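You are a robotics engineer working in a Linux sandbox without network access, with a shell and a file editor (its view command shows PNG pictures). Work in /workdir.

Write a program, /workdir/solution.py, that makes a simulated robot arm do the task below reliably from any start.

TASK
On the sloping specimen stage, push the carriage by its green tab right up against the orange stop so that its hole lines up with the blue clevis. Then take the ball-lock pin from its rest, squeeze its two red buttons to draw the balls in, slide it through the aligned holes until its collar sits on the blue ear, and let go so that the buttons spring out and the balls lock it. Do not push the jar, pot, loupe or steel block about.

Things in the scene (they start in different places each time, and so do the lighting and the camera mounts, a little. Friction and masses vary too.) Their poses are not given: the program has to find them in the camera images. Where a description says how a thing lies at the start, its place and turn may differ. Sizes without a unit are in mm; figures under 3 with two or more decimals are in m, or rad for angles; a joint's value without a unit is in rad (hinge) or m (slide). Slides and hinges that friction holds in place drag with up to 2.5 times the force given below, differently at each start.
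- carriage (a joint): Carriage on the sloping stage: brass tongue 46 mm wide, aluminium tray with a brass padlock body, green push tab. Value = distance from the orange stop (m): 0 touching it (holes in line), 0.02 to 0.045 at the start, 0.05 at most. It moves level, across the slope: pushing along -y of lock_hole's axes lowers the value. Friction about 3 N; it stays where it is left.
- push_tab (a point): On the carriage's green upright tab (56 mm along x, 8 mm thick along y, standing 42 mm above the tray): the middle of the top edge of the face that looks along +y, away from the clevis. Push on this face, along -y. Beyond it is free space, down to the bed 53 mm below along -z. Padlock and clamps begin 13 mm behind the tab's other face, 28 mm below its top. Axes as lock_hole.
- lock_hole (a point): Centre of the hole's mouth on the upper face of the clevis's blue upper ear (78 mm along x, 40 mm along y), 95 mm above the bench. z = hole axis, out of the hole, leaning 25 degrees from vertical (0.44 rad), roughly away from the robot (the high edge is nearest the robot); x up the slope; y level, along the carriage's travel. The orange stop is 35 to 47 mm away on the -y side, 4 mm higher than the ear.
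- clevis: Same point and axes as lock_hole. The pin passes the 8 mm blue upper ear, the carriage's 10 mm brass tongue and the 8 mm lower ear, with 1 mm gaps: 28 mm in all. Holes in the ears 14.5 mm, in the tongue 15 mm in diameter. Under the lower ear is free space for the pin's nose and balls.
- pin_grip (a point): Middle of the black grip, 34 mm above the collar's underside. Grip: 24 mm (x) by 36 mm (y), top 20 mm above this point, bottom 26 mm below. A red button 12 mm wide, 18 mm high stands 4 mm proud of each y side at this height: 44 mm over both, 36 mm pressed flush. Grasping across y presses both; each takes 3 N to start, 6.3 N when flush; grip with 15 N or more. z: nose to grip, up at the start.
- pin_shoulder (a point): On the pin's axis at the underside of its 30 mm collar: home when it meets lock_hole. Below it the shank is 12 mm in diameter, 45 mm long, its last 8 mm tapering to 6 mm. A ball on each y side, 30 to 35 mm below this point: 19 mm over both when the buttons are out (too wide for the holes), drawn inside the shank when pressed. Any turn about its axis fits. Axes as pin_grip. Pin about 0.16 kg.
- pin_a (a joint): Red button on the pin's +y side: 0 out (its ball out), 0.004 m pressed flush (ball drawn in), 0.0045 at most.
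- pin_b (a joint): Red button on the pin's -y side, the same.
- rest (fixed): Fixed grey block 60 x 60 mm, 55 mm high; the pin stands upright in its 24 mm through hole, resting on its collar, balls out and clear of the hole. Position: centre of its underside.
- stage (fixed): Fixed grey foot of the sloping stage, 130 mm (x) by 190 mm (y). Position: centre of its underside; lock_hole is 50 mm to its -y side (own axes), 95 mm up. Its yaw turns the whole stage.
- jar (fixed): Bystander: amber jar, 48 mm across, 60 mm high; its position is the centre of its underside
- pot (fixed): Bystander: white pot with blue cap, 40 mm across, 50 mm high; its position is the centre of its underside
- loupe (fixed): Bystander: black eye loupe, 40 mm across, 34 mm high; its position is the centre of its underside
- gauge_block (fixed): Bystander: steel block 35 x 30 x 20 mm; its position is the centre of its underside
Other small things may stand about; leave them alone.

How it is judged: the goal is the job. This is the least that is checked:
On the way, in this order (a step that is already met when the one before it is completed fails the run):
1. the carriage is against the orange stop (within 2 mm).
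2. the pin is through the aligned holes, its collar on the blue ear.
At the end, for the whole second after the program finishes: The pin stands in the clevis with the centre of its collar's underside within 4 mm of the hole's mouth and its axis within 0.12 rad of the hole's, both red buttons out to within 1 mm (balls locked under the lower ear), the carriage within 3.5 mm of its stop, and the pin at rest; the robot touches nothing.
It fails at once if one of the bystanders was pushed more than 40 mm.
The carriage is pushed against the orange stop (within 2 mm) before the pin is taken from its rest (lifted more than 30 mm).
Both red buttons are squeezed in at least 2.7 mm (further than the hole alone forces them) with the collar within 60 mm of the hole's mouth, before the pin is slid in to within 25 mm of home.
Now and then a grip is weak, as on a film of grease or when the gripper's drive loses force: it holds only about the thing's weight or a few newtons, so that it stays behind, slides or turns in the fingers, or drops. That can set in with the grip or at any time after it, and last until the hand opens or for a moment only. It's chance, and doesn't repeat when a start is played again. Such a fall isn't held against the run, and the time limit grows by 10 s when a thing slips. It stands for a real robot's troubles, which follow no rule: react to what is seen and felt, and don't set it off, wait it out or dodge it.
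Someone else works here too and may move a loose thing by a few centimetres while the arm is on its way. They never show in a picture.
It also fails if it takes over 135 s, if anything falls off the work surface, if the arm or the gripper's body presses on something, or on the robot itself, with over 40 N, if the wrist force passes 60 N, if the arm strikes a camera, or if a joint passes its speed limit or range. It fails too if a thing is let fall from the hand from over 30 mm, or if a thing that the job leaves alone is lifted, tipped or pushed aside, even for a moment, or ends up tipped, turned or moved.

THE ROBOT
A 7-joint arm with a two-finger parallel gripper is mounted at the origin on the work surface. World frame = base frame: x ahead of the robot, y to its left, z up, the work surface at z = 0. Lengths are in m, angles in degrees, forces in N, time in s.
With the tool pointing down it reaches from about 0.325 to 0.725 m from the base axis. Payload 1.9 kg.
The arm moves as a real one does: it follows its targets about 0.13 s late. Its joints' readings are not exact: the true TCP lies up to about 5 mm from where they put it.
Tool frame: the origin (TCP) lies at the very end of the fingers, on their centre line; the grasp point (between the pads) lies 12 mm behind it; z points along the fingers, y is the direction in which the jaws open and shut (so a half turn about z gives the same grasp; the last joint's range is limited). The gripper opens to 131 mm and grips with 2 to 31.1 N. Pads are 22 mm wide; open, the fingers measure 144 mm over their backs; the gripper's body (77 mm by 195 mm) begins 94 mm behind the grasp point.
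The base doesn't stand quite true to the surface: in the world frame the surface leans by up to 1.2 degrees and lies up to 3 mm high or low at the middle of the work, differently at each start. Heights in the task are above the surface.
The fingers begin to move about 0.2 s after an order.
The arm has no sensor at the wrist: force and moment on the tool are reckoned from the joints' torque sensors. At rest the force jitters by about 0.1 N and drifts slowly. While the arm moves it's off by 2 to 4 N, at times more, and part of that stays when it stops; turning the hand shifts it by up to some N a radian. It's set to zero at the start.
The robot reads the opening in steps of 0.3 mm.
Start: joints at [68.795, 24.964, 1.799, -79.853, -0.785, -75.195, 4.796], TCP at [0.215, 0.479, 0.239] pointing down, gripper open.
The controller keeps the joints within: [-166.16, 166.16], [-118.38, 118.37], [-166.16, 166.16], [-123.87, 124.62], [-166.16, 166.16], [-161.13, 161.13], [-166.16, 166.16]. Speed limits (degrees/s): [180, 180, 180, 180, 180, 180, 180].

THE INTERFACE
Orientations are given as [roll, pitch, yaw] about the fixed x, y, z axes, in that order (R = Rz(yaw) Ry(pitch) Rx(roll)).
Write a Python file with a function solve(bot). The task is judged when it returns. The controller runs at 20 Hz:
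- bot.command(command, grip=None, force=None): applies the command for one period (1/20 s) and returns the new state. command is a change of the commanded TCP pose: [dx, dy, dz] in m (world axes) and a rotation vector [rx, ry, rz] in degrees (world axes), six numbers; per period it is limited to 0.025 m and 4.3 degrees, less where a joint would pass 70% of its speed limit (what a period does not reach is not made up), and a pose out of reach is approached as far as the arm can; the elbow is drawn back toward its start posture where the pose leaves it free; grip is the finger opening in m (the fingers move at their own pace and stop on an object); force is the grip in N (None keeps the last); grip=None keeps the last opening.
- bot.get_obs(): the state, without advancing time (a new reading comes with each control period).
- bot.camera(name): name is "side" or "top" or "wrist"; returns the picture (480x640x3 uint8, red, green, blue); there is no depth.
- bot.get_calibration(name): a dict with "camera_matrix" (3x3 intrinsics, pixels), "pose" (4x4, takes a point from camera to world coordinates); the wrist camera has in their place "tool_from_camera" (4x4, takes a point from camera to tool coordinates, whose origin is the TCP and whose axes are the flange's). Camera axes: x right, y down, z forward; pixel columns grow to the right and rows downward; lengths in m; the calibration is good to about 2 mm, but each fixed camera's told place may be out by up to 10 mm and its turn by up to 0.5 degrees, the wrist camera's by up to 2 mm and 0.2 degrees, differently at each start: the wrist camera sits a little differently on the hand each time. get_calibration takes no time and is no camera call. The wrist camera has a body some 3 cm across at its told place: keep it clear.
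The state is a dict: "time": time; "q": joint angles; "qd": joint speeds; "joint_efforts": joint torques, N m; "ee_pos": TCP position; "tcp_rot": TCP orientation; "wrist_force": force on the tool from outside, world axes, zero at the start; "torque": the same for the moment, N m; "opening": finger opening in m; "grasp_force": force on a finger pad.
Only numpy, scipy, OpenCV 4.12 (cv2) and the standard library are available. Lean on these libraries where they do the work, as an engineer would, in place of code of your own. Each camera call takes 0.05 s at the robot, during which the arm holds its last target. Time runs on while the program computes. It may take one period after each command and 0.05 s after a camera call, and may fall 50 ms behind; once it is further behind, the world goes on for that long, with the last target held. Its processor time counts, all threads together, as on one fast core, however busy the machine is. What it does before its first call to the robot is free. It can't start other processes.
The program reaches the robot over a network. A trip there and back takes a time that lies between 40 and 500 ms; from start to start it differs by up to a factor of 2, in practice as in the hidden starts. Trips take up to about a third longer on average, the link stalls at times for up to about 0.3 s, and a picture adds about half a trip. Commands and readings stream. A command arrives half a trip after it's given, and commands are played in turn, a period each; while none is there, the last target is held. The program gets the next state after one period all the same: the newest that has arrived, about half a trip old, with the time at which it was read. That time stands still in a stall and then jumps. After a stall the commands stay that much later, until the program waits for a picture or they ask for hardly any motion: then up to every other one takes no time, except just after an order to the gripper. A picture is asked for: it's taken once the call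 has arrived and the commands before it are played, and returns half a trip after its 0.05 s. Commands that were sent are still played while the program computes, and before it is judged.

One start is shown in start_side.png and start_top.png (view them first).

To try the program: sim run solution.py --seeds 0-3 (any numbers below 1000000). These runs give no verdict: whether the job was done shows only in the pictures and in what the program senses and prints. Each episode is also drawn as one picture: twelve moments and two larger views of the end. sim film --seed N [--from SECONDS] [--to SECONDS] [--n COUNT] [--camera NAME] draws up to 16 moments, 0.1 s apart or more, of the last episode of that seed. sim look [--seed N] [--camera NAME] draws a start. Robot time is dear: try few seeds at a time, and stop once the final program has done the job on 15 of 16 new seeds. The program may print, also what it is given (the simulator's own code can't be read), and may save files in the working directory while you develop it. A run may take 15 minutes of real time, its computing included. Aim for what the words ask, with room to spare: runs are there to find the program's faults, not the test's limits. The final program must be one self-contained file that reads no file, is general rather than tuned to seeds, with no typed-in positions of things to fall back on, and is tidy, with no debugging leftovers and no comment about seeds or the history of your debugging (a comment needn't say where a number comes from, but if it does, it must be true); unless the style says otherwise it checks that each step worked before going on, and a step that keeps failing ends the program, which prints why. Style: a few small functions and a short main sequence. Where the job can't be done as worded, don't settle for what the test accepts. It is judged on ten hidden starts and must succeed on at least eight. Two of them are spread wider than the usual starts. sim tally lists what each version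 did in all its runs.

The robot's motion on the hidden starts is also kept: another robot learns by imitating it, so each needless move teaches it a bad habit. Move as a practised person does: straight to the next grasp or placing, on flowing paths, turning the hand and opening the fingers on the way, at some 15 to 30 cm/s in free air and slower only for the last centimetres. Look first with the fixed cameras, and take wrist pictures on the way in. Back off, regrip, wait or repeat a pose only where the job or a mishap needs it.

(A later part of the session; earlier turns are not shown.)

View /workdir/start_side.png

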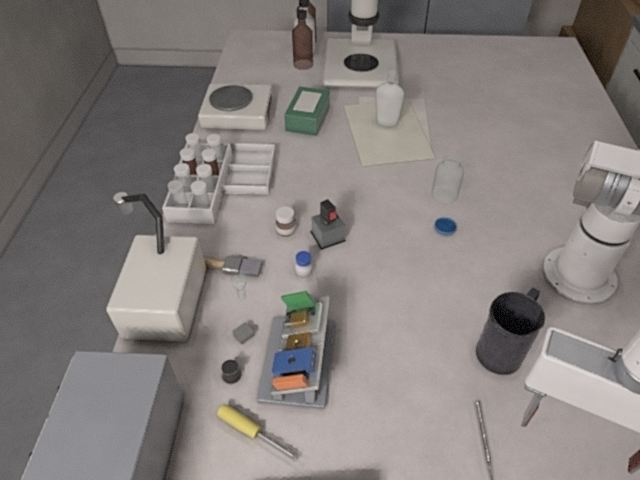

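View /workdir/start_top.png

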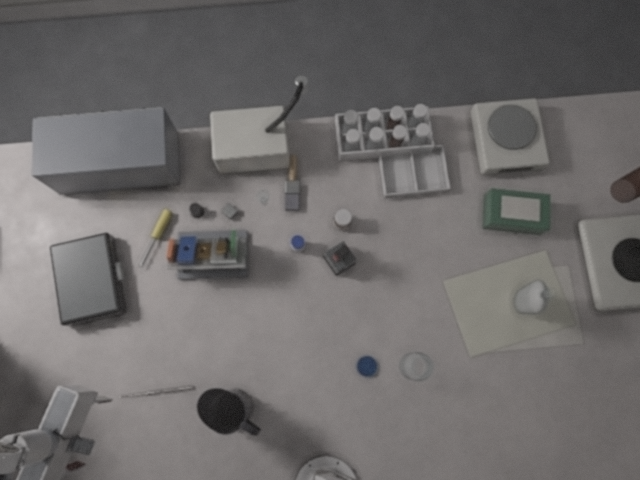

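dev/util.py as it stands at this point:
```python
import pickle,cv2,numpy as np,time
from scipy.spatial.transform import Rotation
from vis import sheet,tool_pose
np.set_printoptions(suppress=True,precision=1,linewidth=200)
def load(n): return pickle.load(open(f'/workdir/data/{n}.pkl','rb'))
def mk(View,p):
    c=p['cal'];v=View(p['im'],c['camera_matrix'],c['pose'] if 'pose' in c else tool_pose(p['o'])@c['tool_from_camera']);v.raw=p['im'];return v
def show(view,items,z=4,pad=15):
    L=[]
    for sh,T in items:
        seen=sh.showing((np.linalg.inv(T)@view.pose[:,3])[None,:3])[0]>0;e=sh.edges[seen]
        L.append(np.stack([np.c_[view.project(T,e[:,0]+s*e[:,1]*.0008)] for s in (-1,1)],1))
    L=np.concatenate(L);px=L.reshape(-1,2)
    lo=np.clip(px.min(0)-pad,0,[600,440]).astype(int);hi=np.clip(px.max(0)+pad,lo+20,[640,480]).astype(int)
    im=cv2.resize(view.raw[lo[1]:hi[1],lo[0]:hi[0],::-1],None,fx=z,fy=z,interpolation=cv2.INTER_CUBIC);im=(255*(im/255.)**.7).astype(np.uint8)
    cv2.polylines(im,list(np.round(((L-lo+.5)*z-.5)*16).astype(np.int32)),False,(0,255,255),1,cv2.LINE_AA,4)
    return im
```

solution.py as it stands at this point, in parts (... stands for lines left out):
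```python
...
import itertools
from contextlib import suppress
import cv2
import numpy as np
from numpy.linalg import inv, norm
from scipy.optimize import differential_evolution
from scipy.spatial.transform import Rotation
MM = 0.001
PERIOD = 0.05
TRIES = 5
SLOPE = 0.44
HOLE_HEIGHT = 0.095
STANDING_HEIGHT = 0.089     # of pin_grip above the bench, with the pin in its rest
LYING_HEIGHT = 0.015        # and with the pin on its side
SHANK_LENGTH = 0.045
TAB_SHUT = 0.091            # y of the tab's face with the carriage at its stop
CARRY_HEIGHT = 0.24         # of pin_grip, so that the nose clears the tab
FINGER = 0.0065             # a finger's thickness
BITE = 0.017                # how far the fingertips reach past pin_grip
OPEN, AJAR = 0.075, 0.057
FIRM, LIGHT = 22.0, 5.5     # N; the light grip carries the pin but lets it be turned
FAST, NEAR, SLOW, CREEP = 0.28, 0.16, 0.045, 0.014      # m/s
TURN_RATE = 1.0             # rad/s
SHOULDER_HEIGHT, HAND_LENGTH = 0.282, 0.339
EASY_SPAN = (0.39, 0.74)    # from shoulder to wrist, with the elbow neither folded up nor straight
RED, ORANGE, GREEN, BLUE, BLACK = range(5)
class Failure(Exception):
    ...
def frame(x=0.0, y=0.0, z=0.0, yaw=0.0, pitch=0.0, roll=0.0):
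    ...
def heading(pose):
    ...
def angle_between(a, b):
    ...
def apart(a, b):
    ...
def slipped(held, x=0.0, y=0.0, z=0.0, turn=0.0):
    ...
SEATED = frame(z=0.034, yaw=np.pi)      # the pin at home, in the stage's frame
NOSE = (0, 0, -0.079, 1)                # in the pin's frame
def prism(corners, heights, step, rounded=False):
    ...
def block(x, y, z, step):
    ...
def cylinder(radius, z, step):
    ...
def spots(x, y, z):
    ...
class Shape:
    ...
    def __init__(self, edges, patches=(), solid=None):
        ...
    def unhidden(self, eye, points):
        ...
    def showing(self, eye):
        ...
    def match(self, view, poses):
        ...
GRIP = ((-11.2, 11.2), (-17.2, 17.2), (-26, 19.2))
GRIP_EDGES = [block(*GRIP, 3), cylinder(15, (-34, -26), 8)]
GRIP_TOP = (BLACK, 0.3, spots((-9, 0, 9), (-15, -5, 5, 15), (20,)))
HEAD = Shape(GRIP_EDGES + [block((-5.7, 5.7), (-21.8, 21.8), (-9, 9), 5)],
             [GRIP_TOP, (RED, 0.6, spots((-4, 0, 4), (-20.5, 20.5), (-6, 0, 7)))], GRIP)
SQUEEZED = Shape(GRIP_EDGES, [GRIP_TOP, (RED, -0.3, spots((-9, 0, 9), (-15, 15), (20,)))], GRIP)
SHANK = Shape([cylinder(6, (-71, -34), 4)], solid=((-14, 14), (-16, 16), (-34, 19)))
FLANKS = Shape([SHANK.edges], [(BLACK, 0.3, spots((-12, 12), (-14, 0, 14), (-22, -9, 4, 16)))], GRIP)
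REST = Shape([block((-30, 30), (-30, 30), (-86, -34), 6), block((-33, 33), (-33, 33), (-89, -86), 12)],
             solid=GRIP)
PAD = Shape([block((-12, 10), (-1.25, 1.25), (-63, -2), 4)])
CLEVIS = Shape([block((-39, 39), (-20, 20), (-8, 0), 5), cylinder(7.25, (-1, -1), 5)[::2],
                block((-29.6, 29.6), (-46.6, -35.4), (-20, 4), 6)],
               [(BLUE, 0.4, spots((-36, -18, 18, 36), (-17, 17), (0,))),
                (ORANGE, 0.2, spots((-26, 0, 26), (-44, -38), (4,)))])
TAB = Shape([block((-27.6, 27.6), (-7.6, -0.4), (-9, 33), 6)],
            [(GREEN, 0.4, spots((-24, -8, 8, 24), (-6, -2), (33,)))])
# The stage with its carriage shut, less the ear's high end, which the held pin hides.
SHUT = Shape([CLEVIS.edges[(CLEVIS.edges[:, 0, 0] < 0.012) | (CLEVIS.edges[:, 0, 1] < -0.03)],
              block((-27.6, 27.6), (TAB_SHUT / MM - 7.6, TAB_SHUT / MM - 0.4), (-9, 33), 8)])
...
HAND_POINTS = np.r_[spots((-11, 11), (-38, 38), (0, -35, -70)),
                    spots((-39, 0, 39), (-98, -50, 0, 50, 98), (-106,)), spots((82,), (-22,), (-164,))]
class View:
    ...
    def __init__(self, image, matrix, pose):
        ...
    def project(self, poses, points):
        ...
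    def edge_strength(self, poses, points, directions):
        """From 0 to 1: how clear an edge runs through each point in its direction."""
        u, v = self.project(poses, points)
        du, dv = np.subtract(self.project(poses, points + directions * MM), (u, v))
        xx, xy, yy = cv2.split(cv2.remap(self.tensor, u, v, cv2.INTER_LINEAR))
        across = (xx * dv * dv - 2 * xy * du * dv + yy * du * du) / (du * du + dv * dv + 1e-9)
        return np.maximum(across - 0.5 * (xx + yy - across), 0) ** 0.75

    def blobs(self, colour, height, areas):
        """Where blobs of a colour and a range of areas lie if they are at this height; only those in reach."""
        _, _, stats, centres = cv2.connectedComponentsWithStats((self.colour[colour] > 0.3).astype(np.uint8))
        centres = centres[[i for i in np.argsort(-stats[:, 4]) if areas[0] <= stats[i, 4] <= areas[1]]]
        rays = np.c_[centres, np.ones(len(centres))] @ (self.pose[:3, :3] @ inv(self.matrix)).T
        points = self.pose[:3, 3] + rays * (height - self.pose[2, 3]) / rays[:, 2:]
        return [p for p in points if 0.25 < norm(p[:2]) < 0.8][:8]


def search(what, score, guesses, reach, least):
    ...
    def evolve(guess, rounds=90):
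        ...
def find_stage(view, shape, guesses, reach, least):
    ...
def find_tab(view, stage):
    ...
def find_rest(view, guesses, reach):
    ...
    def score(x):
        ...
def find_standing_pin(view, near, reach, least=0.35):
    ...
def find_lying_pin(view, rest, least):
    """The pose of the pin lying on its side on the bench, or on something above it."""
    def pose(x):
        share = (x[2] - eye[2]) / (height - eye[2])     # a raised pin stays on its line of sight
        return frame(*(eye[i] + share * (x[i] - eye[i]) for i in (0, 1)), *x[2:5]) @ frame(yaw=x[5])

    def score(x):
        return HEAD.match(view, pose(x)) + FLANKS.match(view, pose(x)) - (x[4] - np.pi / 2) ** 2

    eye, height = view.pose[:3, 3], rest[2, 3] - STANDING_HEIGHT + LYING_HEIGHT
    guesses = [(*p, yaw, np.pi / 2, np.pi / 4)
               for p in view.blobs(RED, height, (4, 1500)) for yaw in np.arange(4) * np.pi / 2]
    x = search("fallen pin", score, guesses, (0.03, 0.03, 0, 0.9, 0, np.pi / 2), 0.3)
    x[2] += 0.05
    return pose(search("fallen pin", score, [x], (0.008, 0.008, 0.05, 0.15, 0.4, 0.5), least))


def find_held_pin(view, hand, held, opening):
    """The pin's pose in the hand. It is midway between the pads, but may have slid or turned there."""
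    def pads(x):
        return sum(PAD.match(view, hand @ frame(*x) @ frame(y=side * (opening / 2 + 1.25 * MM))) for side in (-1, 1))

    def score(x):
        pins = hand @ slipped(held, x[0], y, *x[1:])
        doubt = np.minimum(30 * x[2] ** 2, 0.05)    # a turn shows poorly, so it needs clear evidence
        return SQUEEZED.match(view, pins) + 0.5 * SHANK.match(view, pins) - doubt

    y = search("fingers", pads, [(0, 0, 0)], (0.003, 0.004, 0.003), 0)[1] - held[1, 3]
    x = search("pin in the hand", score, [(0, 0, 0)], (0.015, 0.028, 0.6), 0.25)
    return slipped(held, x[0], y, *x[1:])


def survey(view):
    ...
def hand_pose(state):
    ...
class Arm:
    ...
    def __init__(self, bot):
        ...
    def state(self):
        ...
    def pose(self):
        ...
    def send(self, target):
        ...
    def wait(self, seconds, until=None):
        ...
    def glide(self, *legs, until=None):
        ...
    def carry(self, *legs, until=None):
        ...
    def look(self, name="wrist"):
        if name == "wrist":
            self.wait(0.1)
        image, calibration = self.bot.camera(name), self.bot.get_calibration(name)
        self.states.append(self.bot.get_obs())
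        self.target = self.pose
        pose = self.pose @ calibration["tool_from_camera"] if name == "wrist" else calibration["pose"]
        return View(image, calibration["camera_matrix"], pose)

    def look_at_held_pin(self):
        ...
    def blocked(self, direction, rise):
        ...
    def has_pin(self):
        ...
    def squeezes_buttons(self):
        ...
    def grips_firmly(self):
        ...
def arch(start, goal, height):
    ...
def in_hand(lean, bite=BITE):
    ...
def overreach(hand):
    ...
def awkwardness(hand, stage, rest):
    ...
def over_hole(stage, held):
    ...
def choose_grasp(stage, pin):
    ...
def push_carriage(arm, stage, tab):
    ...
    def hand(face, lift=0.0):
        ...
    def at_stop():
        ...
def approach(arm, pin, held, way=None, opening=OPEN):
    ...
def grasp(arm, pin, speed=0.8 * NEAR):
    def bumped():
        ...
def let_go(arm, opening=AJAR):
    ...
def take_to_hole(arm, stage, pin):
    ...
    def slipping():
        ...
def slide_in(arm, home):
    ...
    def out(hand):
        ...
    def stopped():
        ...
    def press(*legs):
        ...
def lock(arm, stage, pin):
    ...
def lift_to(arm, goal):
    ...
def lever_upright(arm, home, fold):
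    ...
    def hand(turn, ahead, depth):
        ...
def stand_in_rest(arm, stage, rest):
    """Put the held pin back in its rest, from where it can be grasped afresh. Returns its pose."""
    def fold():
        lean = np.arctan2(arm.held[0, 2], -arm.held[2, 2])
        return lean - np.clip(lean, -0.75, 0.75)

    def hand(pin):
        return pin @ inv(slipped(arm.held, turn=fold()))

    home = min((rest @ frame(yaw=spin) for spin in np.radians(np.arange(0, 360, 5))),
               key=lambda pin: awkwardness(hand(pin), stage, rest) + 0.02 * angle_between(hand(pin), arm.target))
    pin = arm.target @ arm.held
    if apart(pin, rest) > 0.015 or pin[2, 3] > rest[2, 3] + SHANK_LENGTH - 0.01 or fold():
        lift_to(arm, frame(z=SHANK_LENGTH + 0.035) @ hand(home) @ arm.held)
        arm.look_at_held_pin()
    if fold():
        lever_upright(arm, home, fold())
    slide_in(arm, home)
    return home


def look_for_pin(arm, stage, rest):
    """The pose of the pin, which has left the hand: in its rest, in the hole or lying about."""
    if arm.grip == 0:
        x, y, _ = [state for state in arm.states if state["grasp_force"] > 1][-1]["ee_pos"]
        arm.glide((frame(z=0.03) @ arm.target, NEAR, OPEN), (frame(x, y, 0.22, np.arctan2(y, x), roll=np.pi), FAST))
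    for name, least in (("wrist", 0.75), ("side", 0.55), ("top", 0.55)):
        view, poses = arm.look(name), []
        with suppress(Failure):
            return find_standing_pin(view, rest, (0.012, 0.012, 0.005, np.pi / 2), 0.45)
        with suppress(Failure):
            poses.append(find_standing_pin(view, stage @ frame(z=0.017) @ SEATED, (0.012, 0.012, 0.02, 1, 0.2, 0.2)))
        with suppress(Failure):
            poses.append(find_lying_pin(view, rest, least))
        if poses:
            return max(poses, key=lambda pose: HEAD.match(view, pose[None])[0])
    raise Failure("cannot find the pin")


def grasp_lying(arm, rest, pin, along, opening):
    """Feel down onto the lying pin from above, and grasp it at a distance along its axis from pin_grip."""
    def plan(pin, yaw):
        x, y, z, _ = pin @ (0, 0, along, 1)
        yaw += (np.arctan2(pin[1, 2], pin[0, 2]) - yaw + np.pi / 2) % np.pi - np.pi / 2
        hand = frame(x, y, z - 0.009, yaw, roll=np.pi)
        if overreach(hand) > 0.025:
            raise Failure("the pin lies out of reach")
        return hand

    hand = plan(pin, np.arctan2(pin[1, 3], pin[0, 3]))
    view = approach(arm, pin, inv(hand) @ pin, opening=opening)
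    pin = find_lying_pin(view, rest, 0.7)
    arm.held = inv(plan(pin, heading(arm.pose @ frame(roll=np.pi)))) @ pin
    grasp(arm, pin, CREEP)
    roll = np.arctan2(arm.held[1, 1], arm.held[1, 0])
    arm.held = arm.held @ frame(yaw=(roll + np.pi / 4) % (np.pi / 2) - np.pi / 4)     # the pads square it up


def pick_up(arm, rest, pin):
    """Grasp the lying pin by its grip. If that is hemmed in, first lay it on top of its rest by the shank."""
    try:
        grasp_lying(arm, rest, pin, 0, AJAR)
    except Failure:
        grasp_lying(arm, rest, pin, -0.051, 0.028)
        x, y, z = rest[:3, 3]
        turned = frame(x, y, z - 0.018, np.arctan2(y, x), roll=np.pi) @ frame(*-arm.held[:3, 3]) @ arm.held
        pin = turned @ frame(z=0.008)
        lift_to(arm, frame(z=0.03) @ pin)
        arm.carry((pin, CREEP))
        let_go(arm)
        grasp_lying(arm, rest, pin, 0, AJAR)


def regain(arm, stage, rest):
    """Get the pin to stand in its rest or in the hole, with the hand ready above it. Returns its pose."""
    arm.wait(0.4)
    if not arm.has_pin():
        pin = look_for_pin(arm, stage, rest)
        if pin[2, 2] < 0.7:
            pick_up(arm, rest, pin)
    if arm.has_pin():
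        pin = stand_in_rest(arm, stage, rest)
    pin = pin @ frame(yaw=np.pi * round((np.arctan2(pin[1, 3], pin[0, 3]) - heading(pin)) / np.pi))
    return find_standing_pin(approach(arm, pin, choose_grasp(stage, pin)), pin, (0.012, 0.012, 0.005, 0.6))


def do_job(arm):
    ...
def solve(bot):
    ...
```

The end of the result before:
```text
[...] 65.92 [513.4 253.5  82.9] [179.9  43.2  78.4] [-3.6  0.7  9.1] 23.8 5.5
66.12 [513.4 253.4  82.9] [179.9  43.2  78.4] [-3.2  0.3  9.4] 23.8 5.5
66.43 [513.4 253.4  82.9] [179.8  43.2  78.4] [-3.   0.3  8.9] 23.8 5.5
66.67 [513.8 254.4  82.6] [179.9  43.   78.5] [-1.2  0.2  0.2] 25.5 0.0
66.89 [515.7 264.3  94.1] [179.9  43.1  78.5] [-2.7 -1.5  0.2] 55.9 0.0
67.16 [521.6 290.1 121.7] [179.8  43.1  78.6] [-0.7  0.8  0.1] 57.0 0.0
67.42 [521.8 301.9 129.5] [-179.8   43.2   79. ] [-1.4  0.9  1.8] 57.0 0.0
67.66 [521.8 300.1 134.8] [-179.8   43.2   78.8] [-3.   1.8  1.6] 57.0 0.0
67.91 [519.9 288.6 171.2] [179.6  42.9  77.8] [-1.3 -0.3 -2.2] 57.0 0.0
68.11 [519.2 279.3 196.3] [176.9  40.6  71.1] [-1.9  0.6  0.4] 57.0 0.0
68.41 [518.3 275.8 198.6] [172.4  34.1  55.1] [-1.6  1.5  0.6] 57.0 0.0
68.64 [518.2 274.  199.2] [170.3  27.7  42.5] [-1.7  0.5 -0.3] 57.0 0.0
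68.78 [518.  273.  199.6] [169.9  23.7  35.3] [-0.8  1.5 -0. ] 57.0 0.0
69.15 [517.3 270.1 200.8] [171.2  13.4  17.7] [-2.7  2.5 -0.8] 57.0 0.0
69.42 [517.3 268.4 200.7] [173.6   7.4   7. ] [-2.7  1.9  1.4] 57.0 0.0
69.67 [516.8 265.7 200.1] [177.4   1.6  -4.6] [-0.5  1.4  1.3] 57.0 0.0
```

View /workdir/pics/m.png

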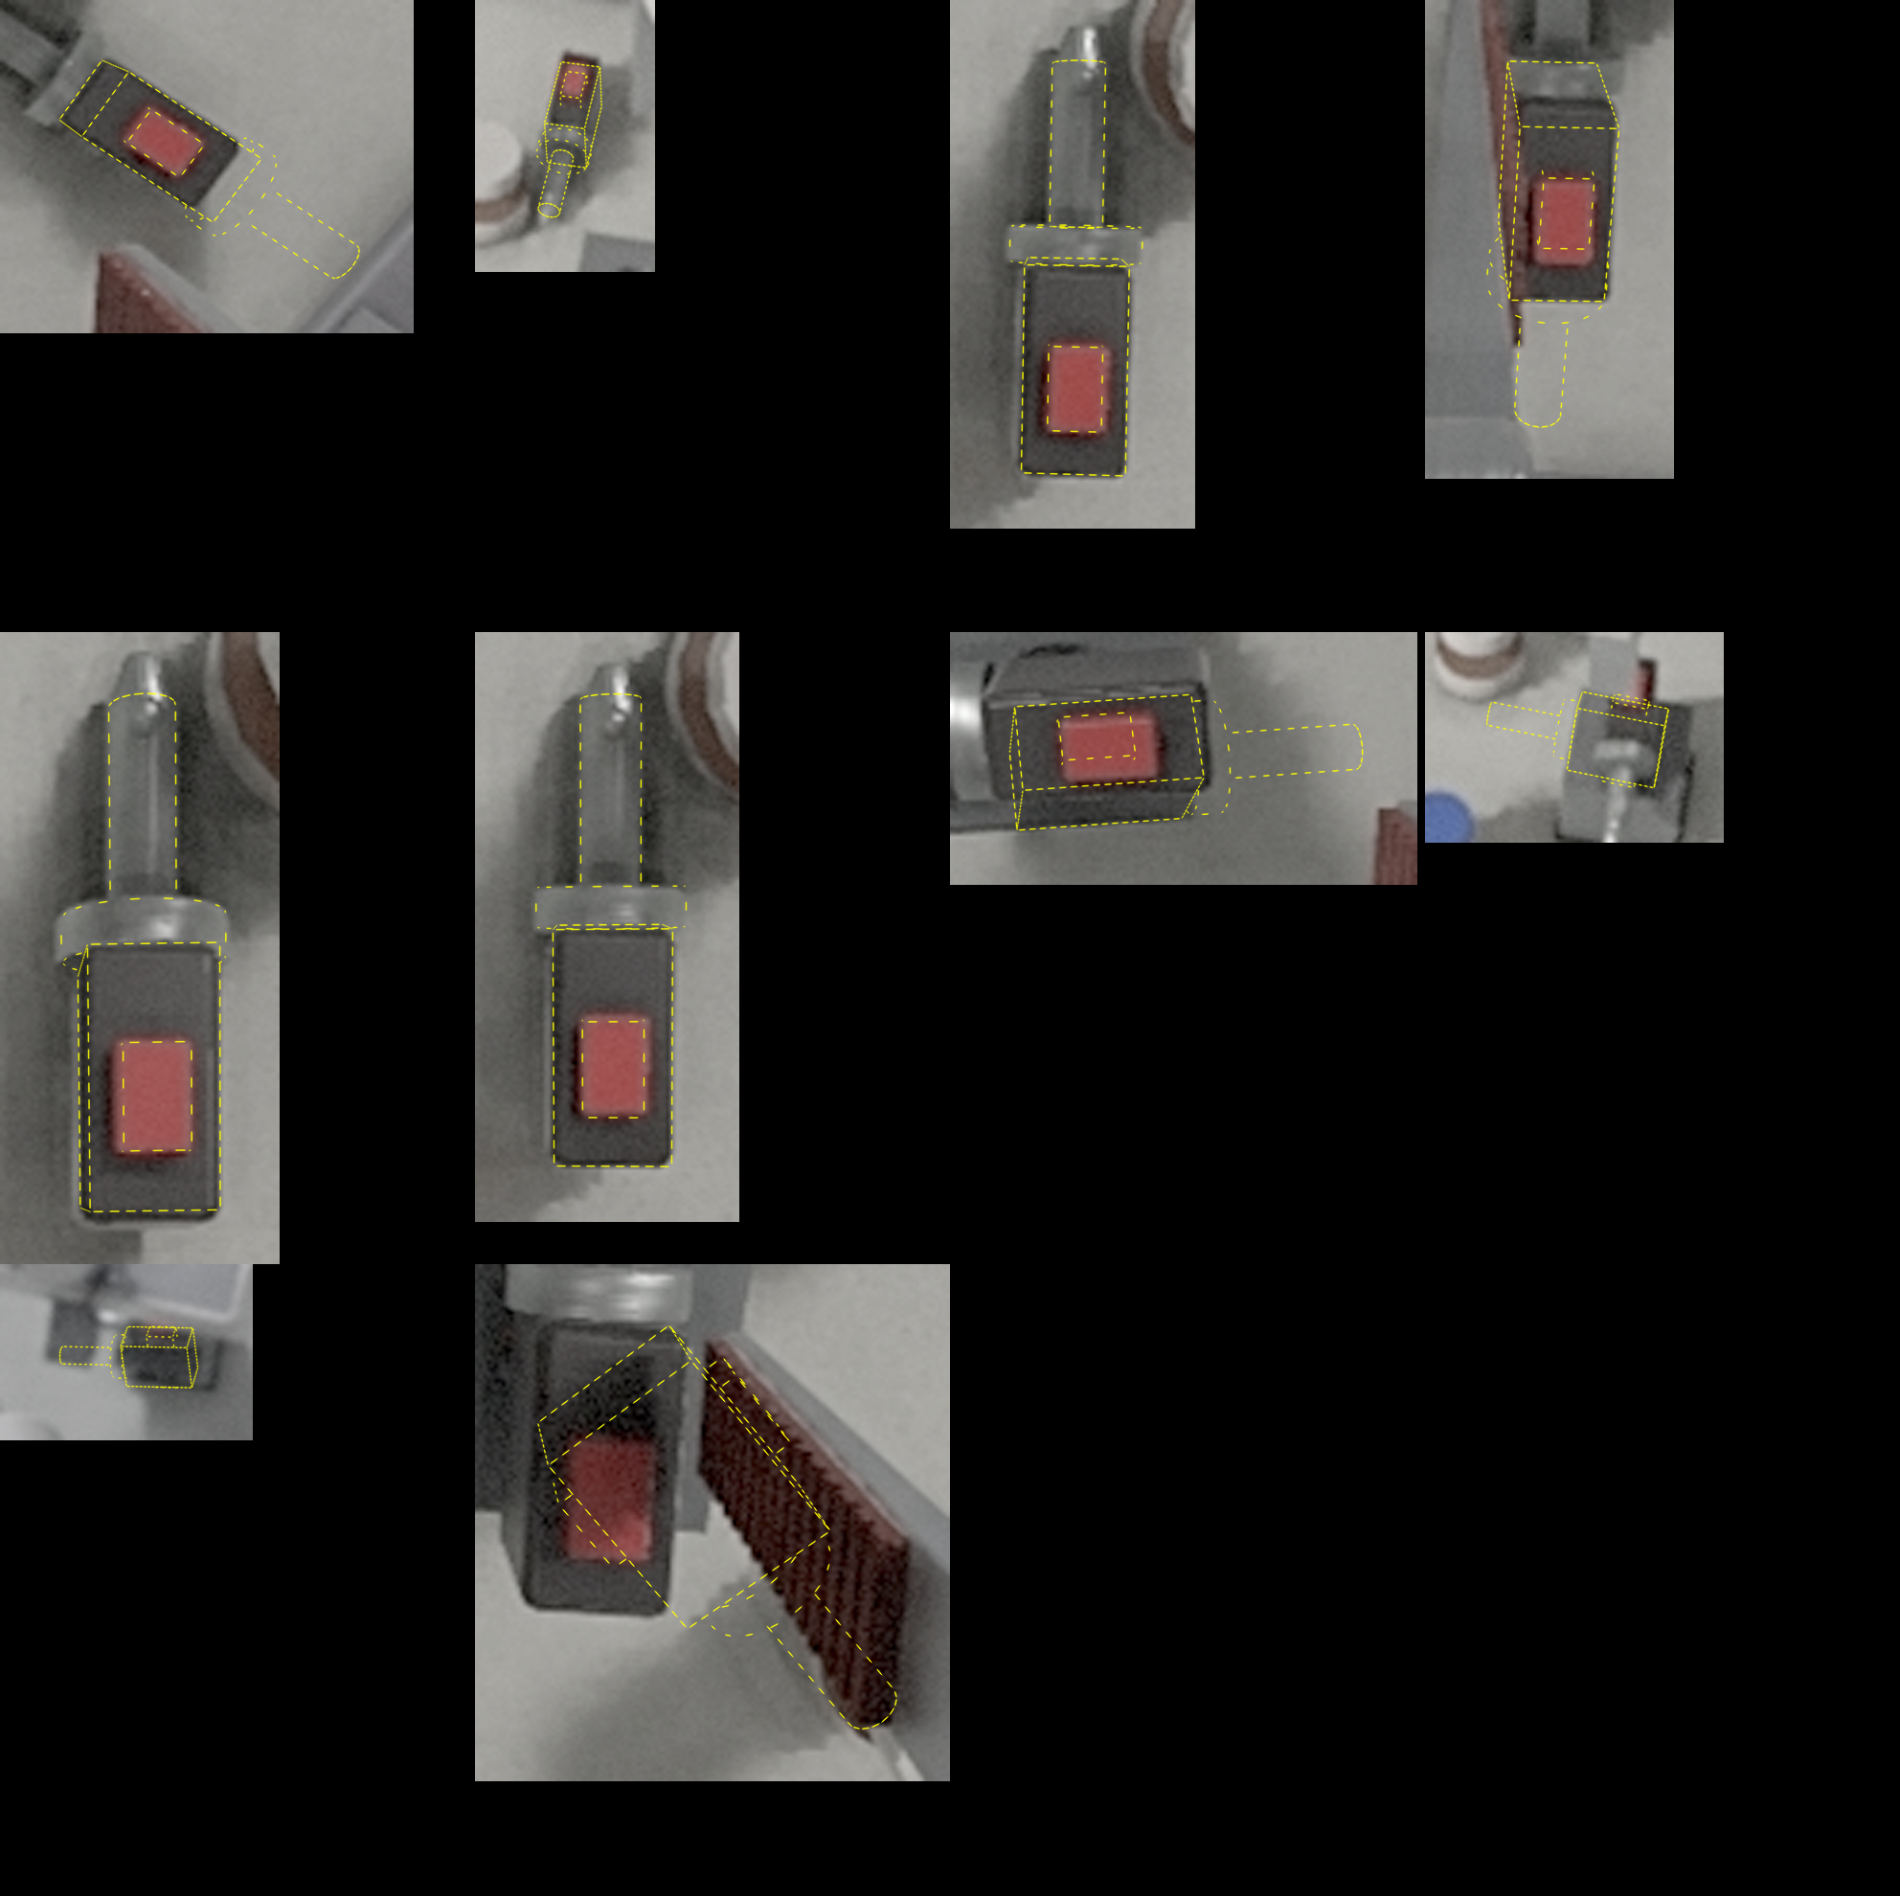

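```bash
cd /workdir && sim film --seed 12 --from 60 --to 66.5 --n 12 --camera wrist
```

```text
picture: /workdir/pics/part_0_12.png
```

View /workdir/pics/part_0_12.png

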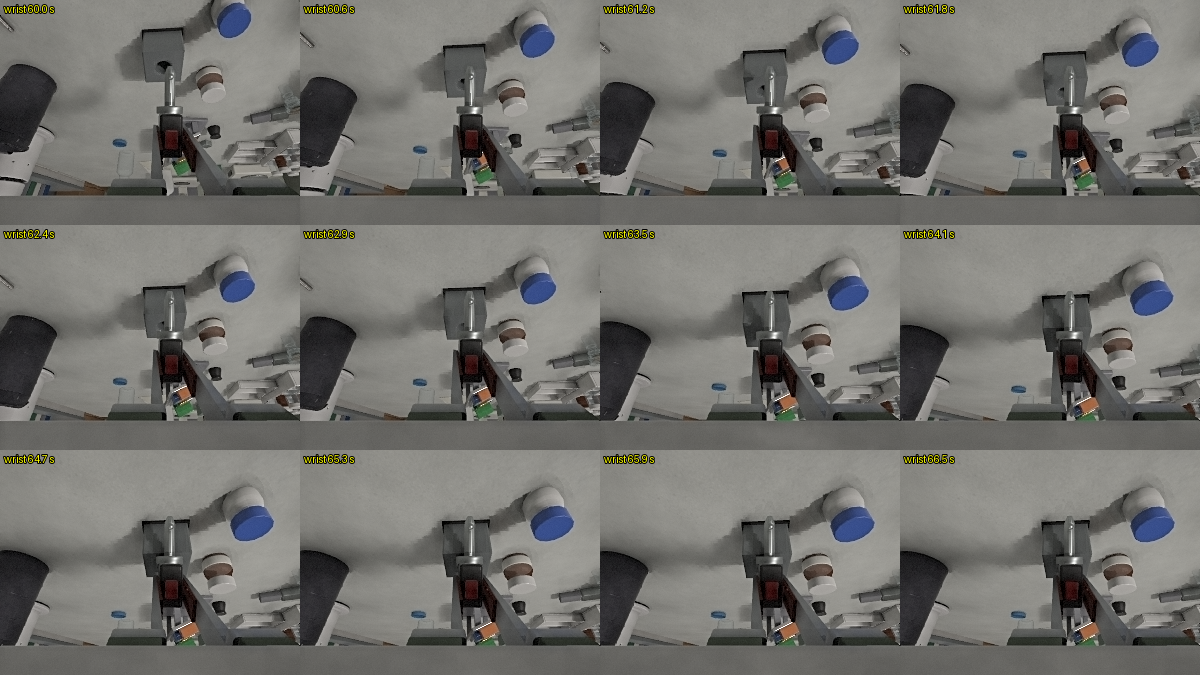

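```bash
cd /workdir && python3 - <<'E'
s=open('solution.py').read()
s=s.replace('''    def blobs(self, colour''','''    def blank(self, pose, corners):
        """Ignore the colours within the outline of a convex body."""
        outline = cv2.convexHull(np.int32(np.c_[self.project(pose, corners)]))
        for colour in self.colour:
            cv2.fillConvexPoly(colour, outline, 0)

    def blobs(self, colour''')
s=s.replace('''        return View(image, calibration["camera_matrix"], pose)
''','''        view = View(image, calibration["camera_matrix"], pose)
        if name == "wrist" and self.grip != 0:      # the pads are as red as the buttons
            for side in (-1, 1):
                view.blank(self.pose @ frame(y=side * self.state["opening"] / 2), PAD_CORNERS * (1, side, 1))
        return view
''')
s=s.replace('''CLEVIS = Shape(''','''PAD_CORNERS = spots((-13, 12), (-1.5, 6), (-65, 1))
CLEVIS = Shape(''',1)
open('solution.py','w').write(s)
E
cat > dev/t11.py <<'E'
import sys;sys.path.insert(0,'/workdir')
from util import *
import solution as S
from solution import *
def mk2(p):
    v=mk(View,p)
    if p['name']=='wrist':
        for side in (-1,1): v.blank(hand_pose(p['o'])@frame(y=side*p['o']['opening']/2),PAD_CORNERS*(1,side,1))
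    return v
sc=[];de=S.differential_evolution
def spy(*a,**k):
    r=de(*a,**k)
    if k['maxiter']>20: sc.append(round(-float(r.fun),2))
    return r
S.differential_evolution=spy
ims=[]
for a in sys.argv[1:]:
    n,i=a.split(':');p=load(n)['pics'][int(i)];v=mk2(p);sc.clear();t=time.time()
    try: pin=find_lying_pin(v,frame(z=.087),0.2)
    except Failure: print(a,'none',sc);continue
    print(a,p['name'],pin[:3,3]*1e3,'axis z',round(pin[2,2],2),'y z',round(pin[2,1],2),sc,round(time.time()-t,1));im=show(v,[(HEAD,pin),(SHANK,pin)],3,40);im=cv2.resize(im,None,fx=380/max(im.shape),fy=380/max(im.shape));cv2.putText(im,a+' %.2f'%sc[-1],(3,18),0,.6,(0,255,0),2);ims.append(im)
sheet(ims,5)
E
python3 - <<'E'
s=open('/workdir/solution.py').read()
s=s.replace('''FLANKS = Shape([SHANK.edges], [(BLACK, 0.3, spots((-12, 12), (-14, 0, 14), (-22, -9, 4, 16)))], GRIP)
''','''FLANKS = Shape([SHANK.edges, cylinder(15, (-34, -26), 6)],
               [(BLACK, 0.4, spots((-12, 12), (-14, 0, 14), (-22, -9, 4, 16))),
                (BLACK, 0.4, spots((-8, 0, 8), (-18, 18), (-22, -15, 15))),
                (BLACK, -0.3, np.r_[spots((-15, 15), (0,), (-30,)), spots((0,), (-15, 15), (-30,))])], GRIP)
''')
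a=s.index('    guesses = [(*p, yaw, np.pi / 2, np.pi / 4)');b=s.index('def find_held_pin')
s=s[:a]+'''    guesses = [(*p[:2], height + 0.03, yaw, np.pi / 2, np.pi / 4)
               for p in view.blobs(RED, height, (4, 1500))[:4] for yaw in np.arange(4) * np.pi / 2]
    x = search("fallen pin", score, guesses, (0.03, 0.03, 0.03, 0.9, 0, np.pi / 2), 0.3)
    guesses = [(*x[:2], height + 0.05, x[3] + flip, np.pi / 2, x[5] * np.cos(flip)) for flip in (0, np.pi)]
    return pose(search("fallen pin", score, guesses, (0.008, 0.008, 0.05, 0.15, 0.4, 0.5), least))


'''+s[b:]
open('/workdir/solution.py','w').write(s)
E
cd dev; python3 t11.py r6:3 r19:4 r19:5 r20:4 r20:6 r20:7 r20:9 r20:10 r20:11 r23:3 r23:4 r23:5 r23:6 r23:7 r23:8 r23:10 r23:12 r23:13 r23:14 r23:2
```

View /workdir/pics/m.png

```text
r6:3 wrist [ 448.4 -107.    28.3] axis z 0.06 y z 0.74 [0.67, 0.67] 1.8
r19:4 wrist [648.2  97.9  15.4] axis z -0.0 y z -0.12 [1.11, 1.11] 1.3
r19:5 none []
r20:4 wrist [702.9  47.4  19.4] axis z -0.1 y z 0.38 [0.48, 0.49] 1.2
r20:6 side [696.7  52.8  13.2] axis z -0.1 y z 0.19 [0.69, 0.73] 1.5
r20:7 wrist [704.5  48.4  13. ] axis z 0.06 y z 0.04 [1.0, 1.01] 1.4
r20:9 wrist [736.7 185.   13.1] axis z 0.1 y z -0.11 [0.93, 1.12] 1.4
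r20:10 wrist [732.8 183.2  13.1] axis z 0.08 y z -0.11 [0.94, 1.08] 1.4
r20:11 wrist [730.9 183.6  13.1] axis z 0.02 y z -0.21 [1.01, 1.02] 1.4
r23:3 wrist [548.4  95.1  19.1] axis z 0.21 y z -0.98 [0.76, 0.86] 2.0
r23:4 side [546.4 134.   61.1] axis z 0.02 y z -1.0 [0.69, 0.73] 1.3
r23:5 wrist [547.9  96.7  22.1] axis z 0.18 y z -0.98 [0.75, 0.88] 1.2
r23:6 wrist [548.1 101.9  19.2] axis z 0.1 y z 0.99 [0.58, 0.61] 1.2
r23:7 wrist [548.8  97.   13.4] axis z 0.14 y z 0.99 [0.81, 0.97] 2.0
r23:8 wrist [547.9  97.1  24.6] axis z 0.14 y z -0.99 [0.79, 0.91] 1.4
r23:10 wrist [495.4 235.2  50.3] axis z 0.12 y z -0.89 [0.78, 0.89] 1.1
r23:12 side [512.5 234.9  40.4] axis z -0.01 y z 0.82 [0.55, 0.54] 1.1
r23:13 top [493.9 254.4  16.8] axis z 0.04 y z 0.71 [0.92, 0.92] 1.1
r23:14 wrist [518.2 223.9  46.6] axis z -0.01 y z 1.0 [0.95, 0.95] 1.2
r23:2 wrist [518.6 242.   83.8] axis z -0.0 y z -0.32 [0.55, 0.57] 1.4
```

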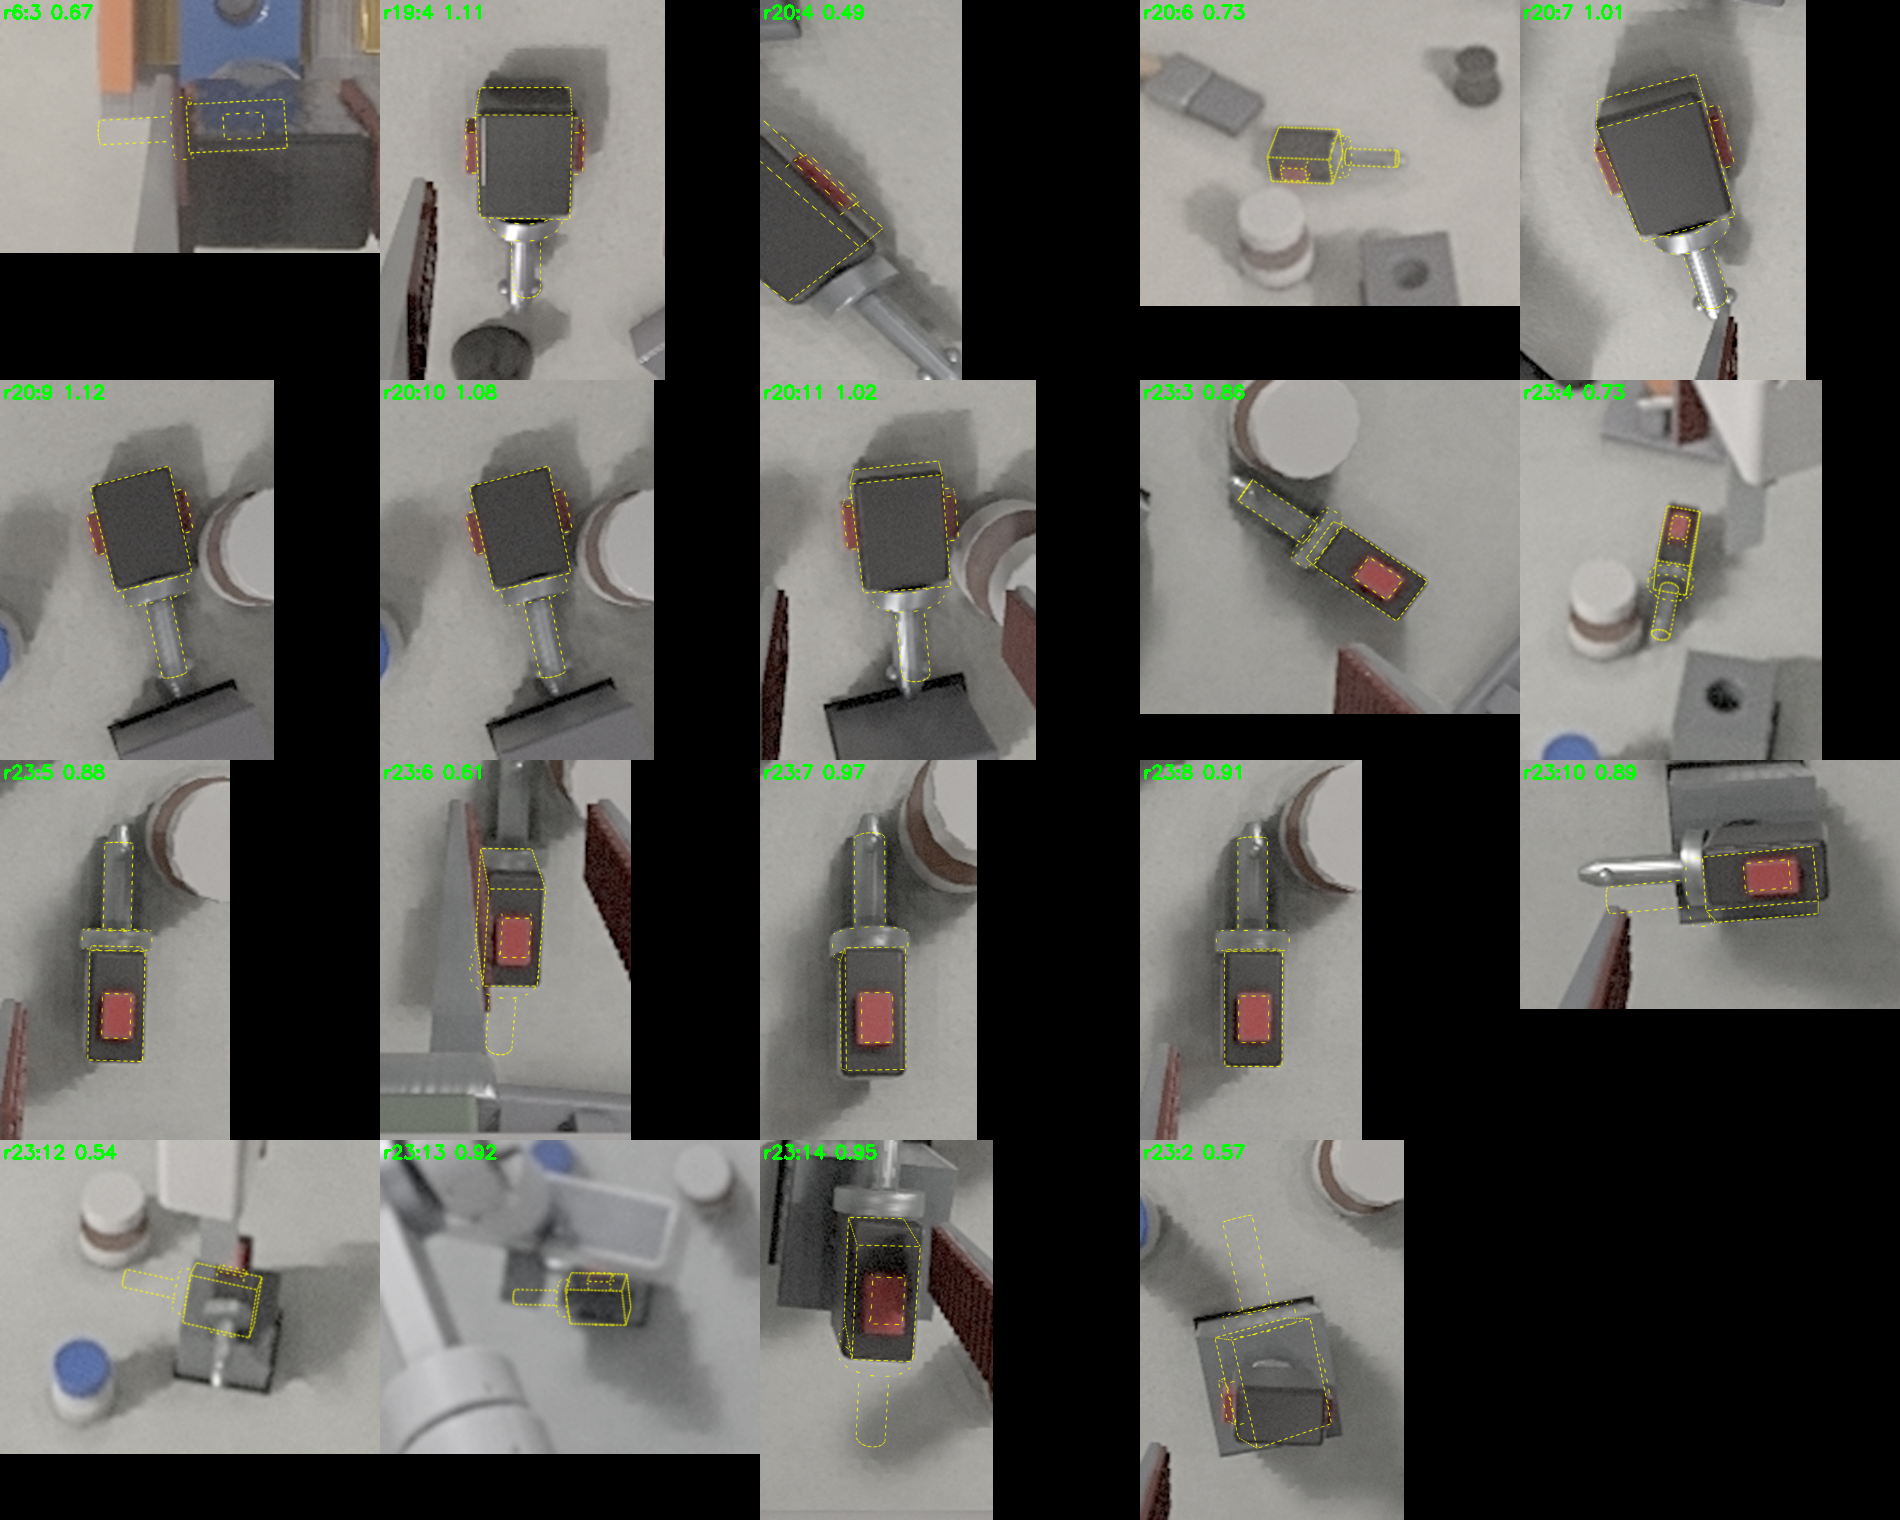

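```bash
cd /workdir && python3 - <<'E'
s=open('/workdir/solution.py').read()
a=s.index('    guesses = [(*p[:2], height + 0.03');b=s.index('def find_held_pin')
s=s[:a]+'''    guesses = [(*p[:2], height + lift, yaw, np.pi / 2, np.pi / 4) for p in view.blobs(RED, height, (4, 1500))[:4]
               for lift in (0.01, 0.06) for yaw in np.arange(4) * np.pi / 2]
    x = search("fallen pin", score, guesses, (0.03, 0.03, 0.01, 0.9, 0, np.pi / 2), 0.3)
    guesses = [(*x[:2], max(x[2], height + 0.025), x[3] + flip, np.pi / 2, x[5] * np.cos(flip)) for flip in (0, np.pi)]
    return pose(search("fallen pin", score, guesses, (0.008, 0.008, 0.025, 0.15, 0.3, 0.5), least))


'''+s[b:]
a=s.index('def grasp_lying');b=s.index('def regain')
s=s[:a]+'''def pick_up(arm, rest, pin):
    """Feel down onto the lying pin from above and grasp it by its grip."""
    def plan(pin, yaw):
        x, y, z = pin[:3, 3]
        yaw += (np.arctan2(pin[1, 2], pin[0, 2]) - yaw + np.pi / 2) % np.pi - np.pi / 2
        hand = frame(x, y, z - 0.011, yaw, roll=np.pi)
        if overreach(hand) > 0.025:
            raise Failure("the pin lies out of reach")
        return inv(hand) @ pin

    view = approach(arm, pin, plan(pin, np.arctan2(pin[1, 3], pin[0, 3])), opening=AJAR)
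    pin = find_lying_pin(view, rest, 0.75)
    arm.held = plan(pin, heading(arm.pose @ frame(roll=np.pi)))
    grasp(arm, pin, 0.5 * SLOW)
    roll = np.arctan2(arm.held[1, 1], arm.held[1, 0])
    arm.held = arm.held @ frame(yaw=(roll + np.pi / 4) % (np.pi / 2) - np.pi / 4)     # the pads square it up


'''+s[b:]
s=s.replace('''        lift_to(arm, frame(z=SHANK_LENGTH + 0.035) @ hand(home) @ arm.held)
        arm.look_at_held_pin()
    if fold():
        lever_upright(arm, home, fold())
''','''        lift_to(arm, frame(z=SHANK_LENGTH + 0.035) @ hand(home) @ arm.held)
        if fold():
            lever_upright(arm, home, fold())
        else:
            arm.look_at_held_pin()
''')
s=s.replace('(("wrist", 0.75), ("side", 0.55), ("top", 0.55))','(("wrist", 0.75), ("side", 0.6), ("top", 0.6))')
open('/workdir/solution.py','w').write(s)
E
cd dev; python3 t11.py r19:4 r20:6 r20:7 r20:9 r20:10 r20:11 r23:3 r23:4 r23:5 r23:6 r23:7 r23:8 r23:10 r23:12 r23:14 r23:2
```

```text
r19:4 wrist [648.1  98.   15.3] axis z 0.0 y z -0.12 [1.11, 1.11] 1.9
r20:6 side [696.6  52.8  13.4] axis z -0.09 y z 0.19 [0.69, 0.73] 2.2
r20:7 wrist [704.5  48.3  13.1] axis z 0.06 y z 0.04 [1.0, 1.01] 1.8
r20:9 wrist [736.6 184.8  13. ] axis z 0.1 y z -0.1 [0.93, 1.12] 1.9
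r20:10 wrist [732.8 183.3  13. ] axis z 0.08 y z -0.11 [0.94, 1.08] 1.8
r20:11 wrist [730.8 183.6  13. ] axis z 0.03 y z -0.21 [1.01, 1.02] 1.9
r23:3 wrist [548.4  95.3  19.7] axis z 0.21 y z -0.98 [0.76, 0.86] 3.1
r23:4 side [546.5 129.8  55.3] axis z 0.03 y z 1.0 [0.73, 0.73] 1.6
r23:5 wrist [548.   96.3  20.4] axis z 0.17 y z -0.98 [0.76, 0.88] 1.3
r23:6 wrist [548.1 100.5  16.8] axis z 0.06 y z 1.0 [0.58, 0.61] 1.3
r23:7 wrist [548.8  97.   13.1] axis z 0.14 y z -0.99 [0.75, 0.98] 3.1
r23:8 wrist [547.9  97.   24.3] axis z 0.14 y z 0.99 [0.81, 0.91] 1.9
r23:10 wrist [492.6 237.4  38.6] axis z 0.11 y z 0.87 [0.76, 0.87] 1.3
r23:12 side [512.5 235.   40.6] axis z -0.01 y z 0.82 [0.55, 0.54] 1.6
r23:14 wrist [518.1 224.   46.9] axis z 0.01 y z 1.0 [0.94, 0.95] 1.4
r23:2 wrist [518.6 242.   83.6] axis z -0.0 y z -0.33 [0.57, 0.57] 1.8
```

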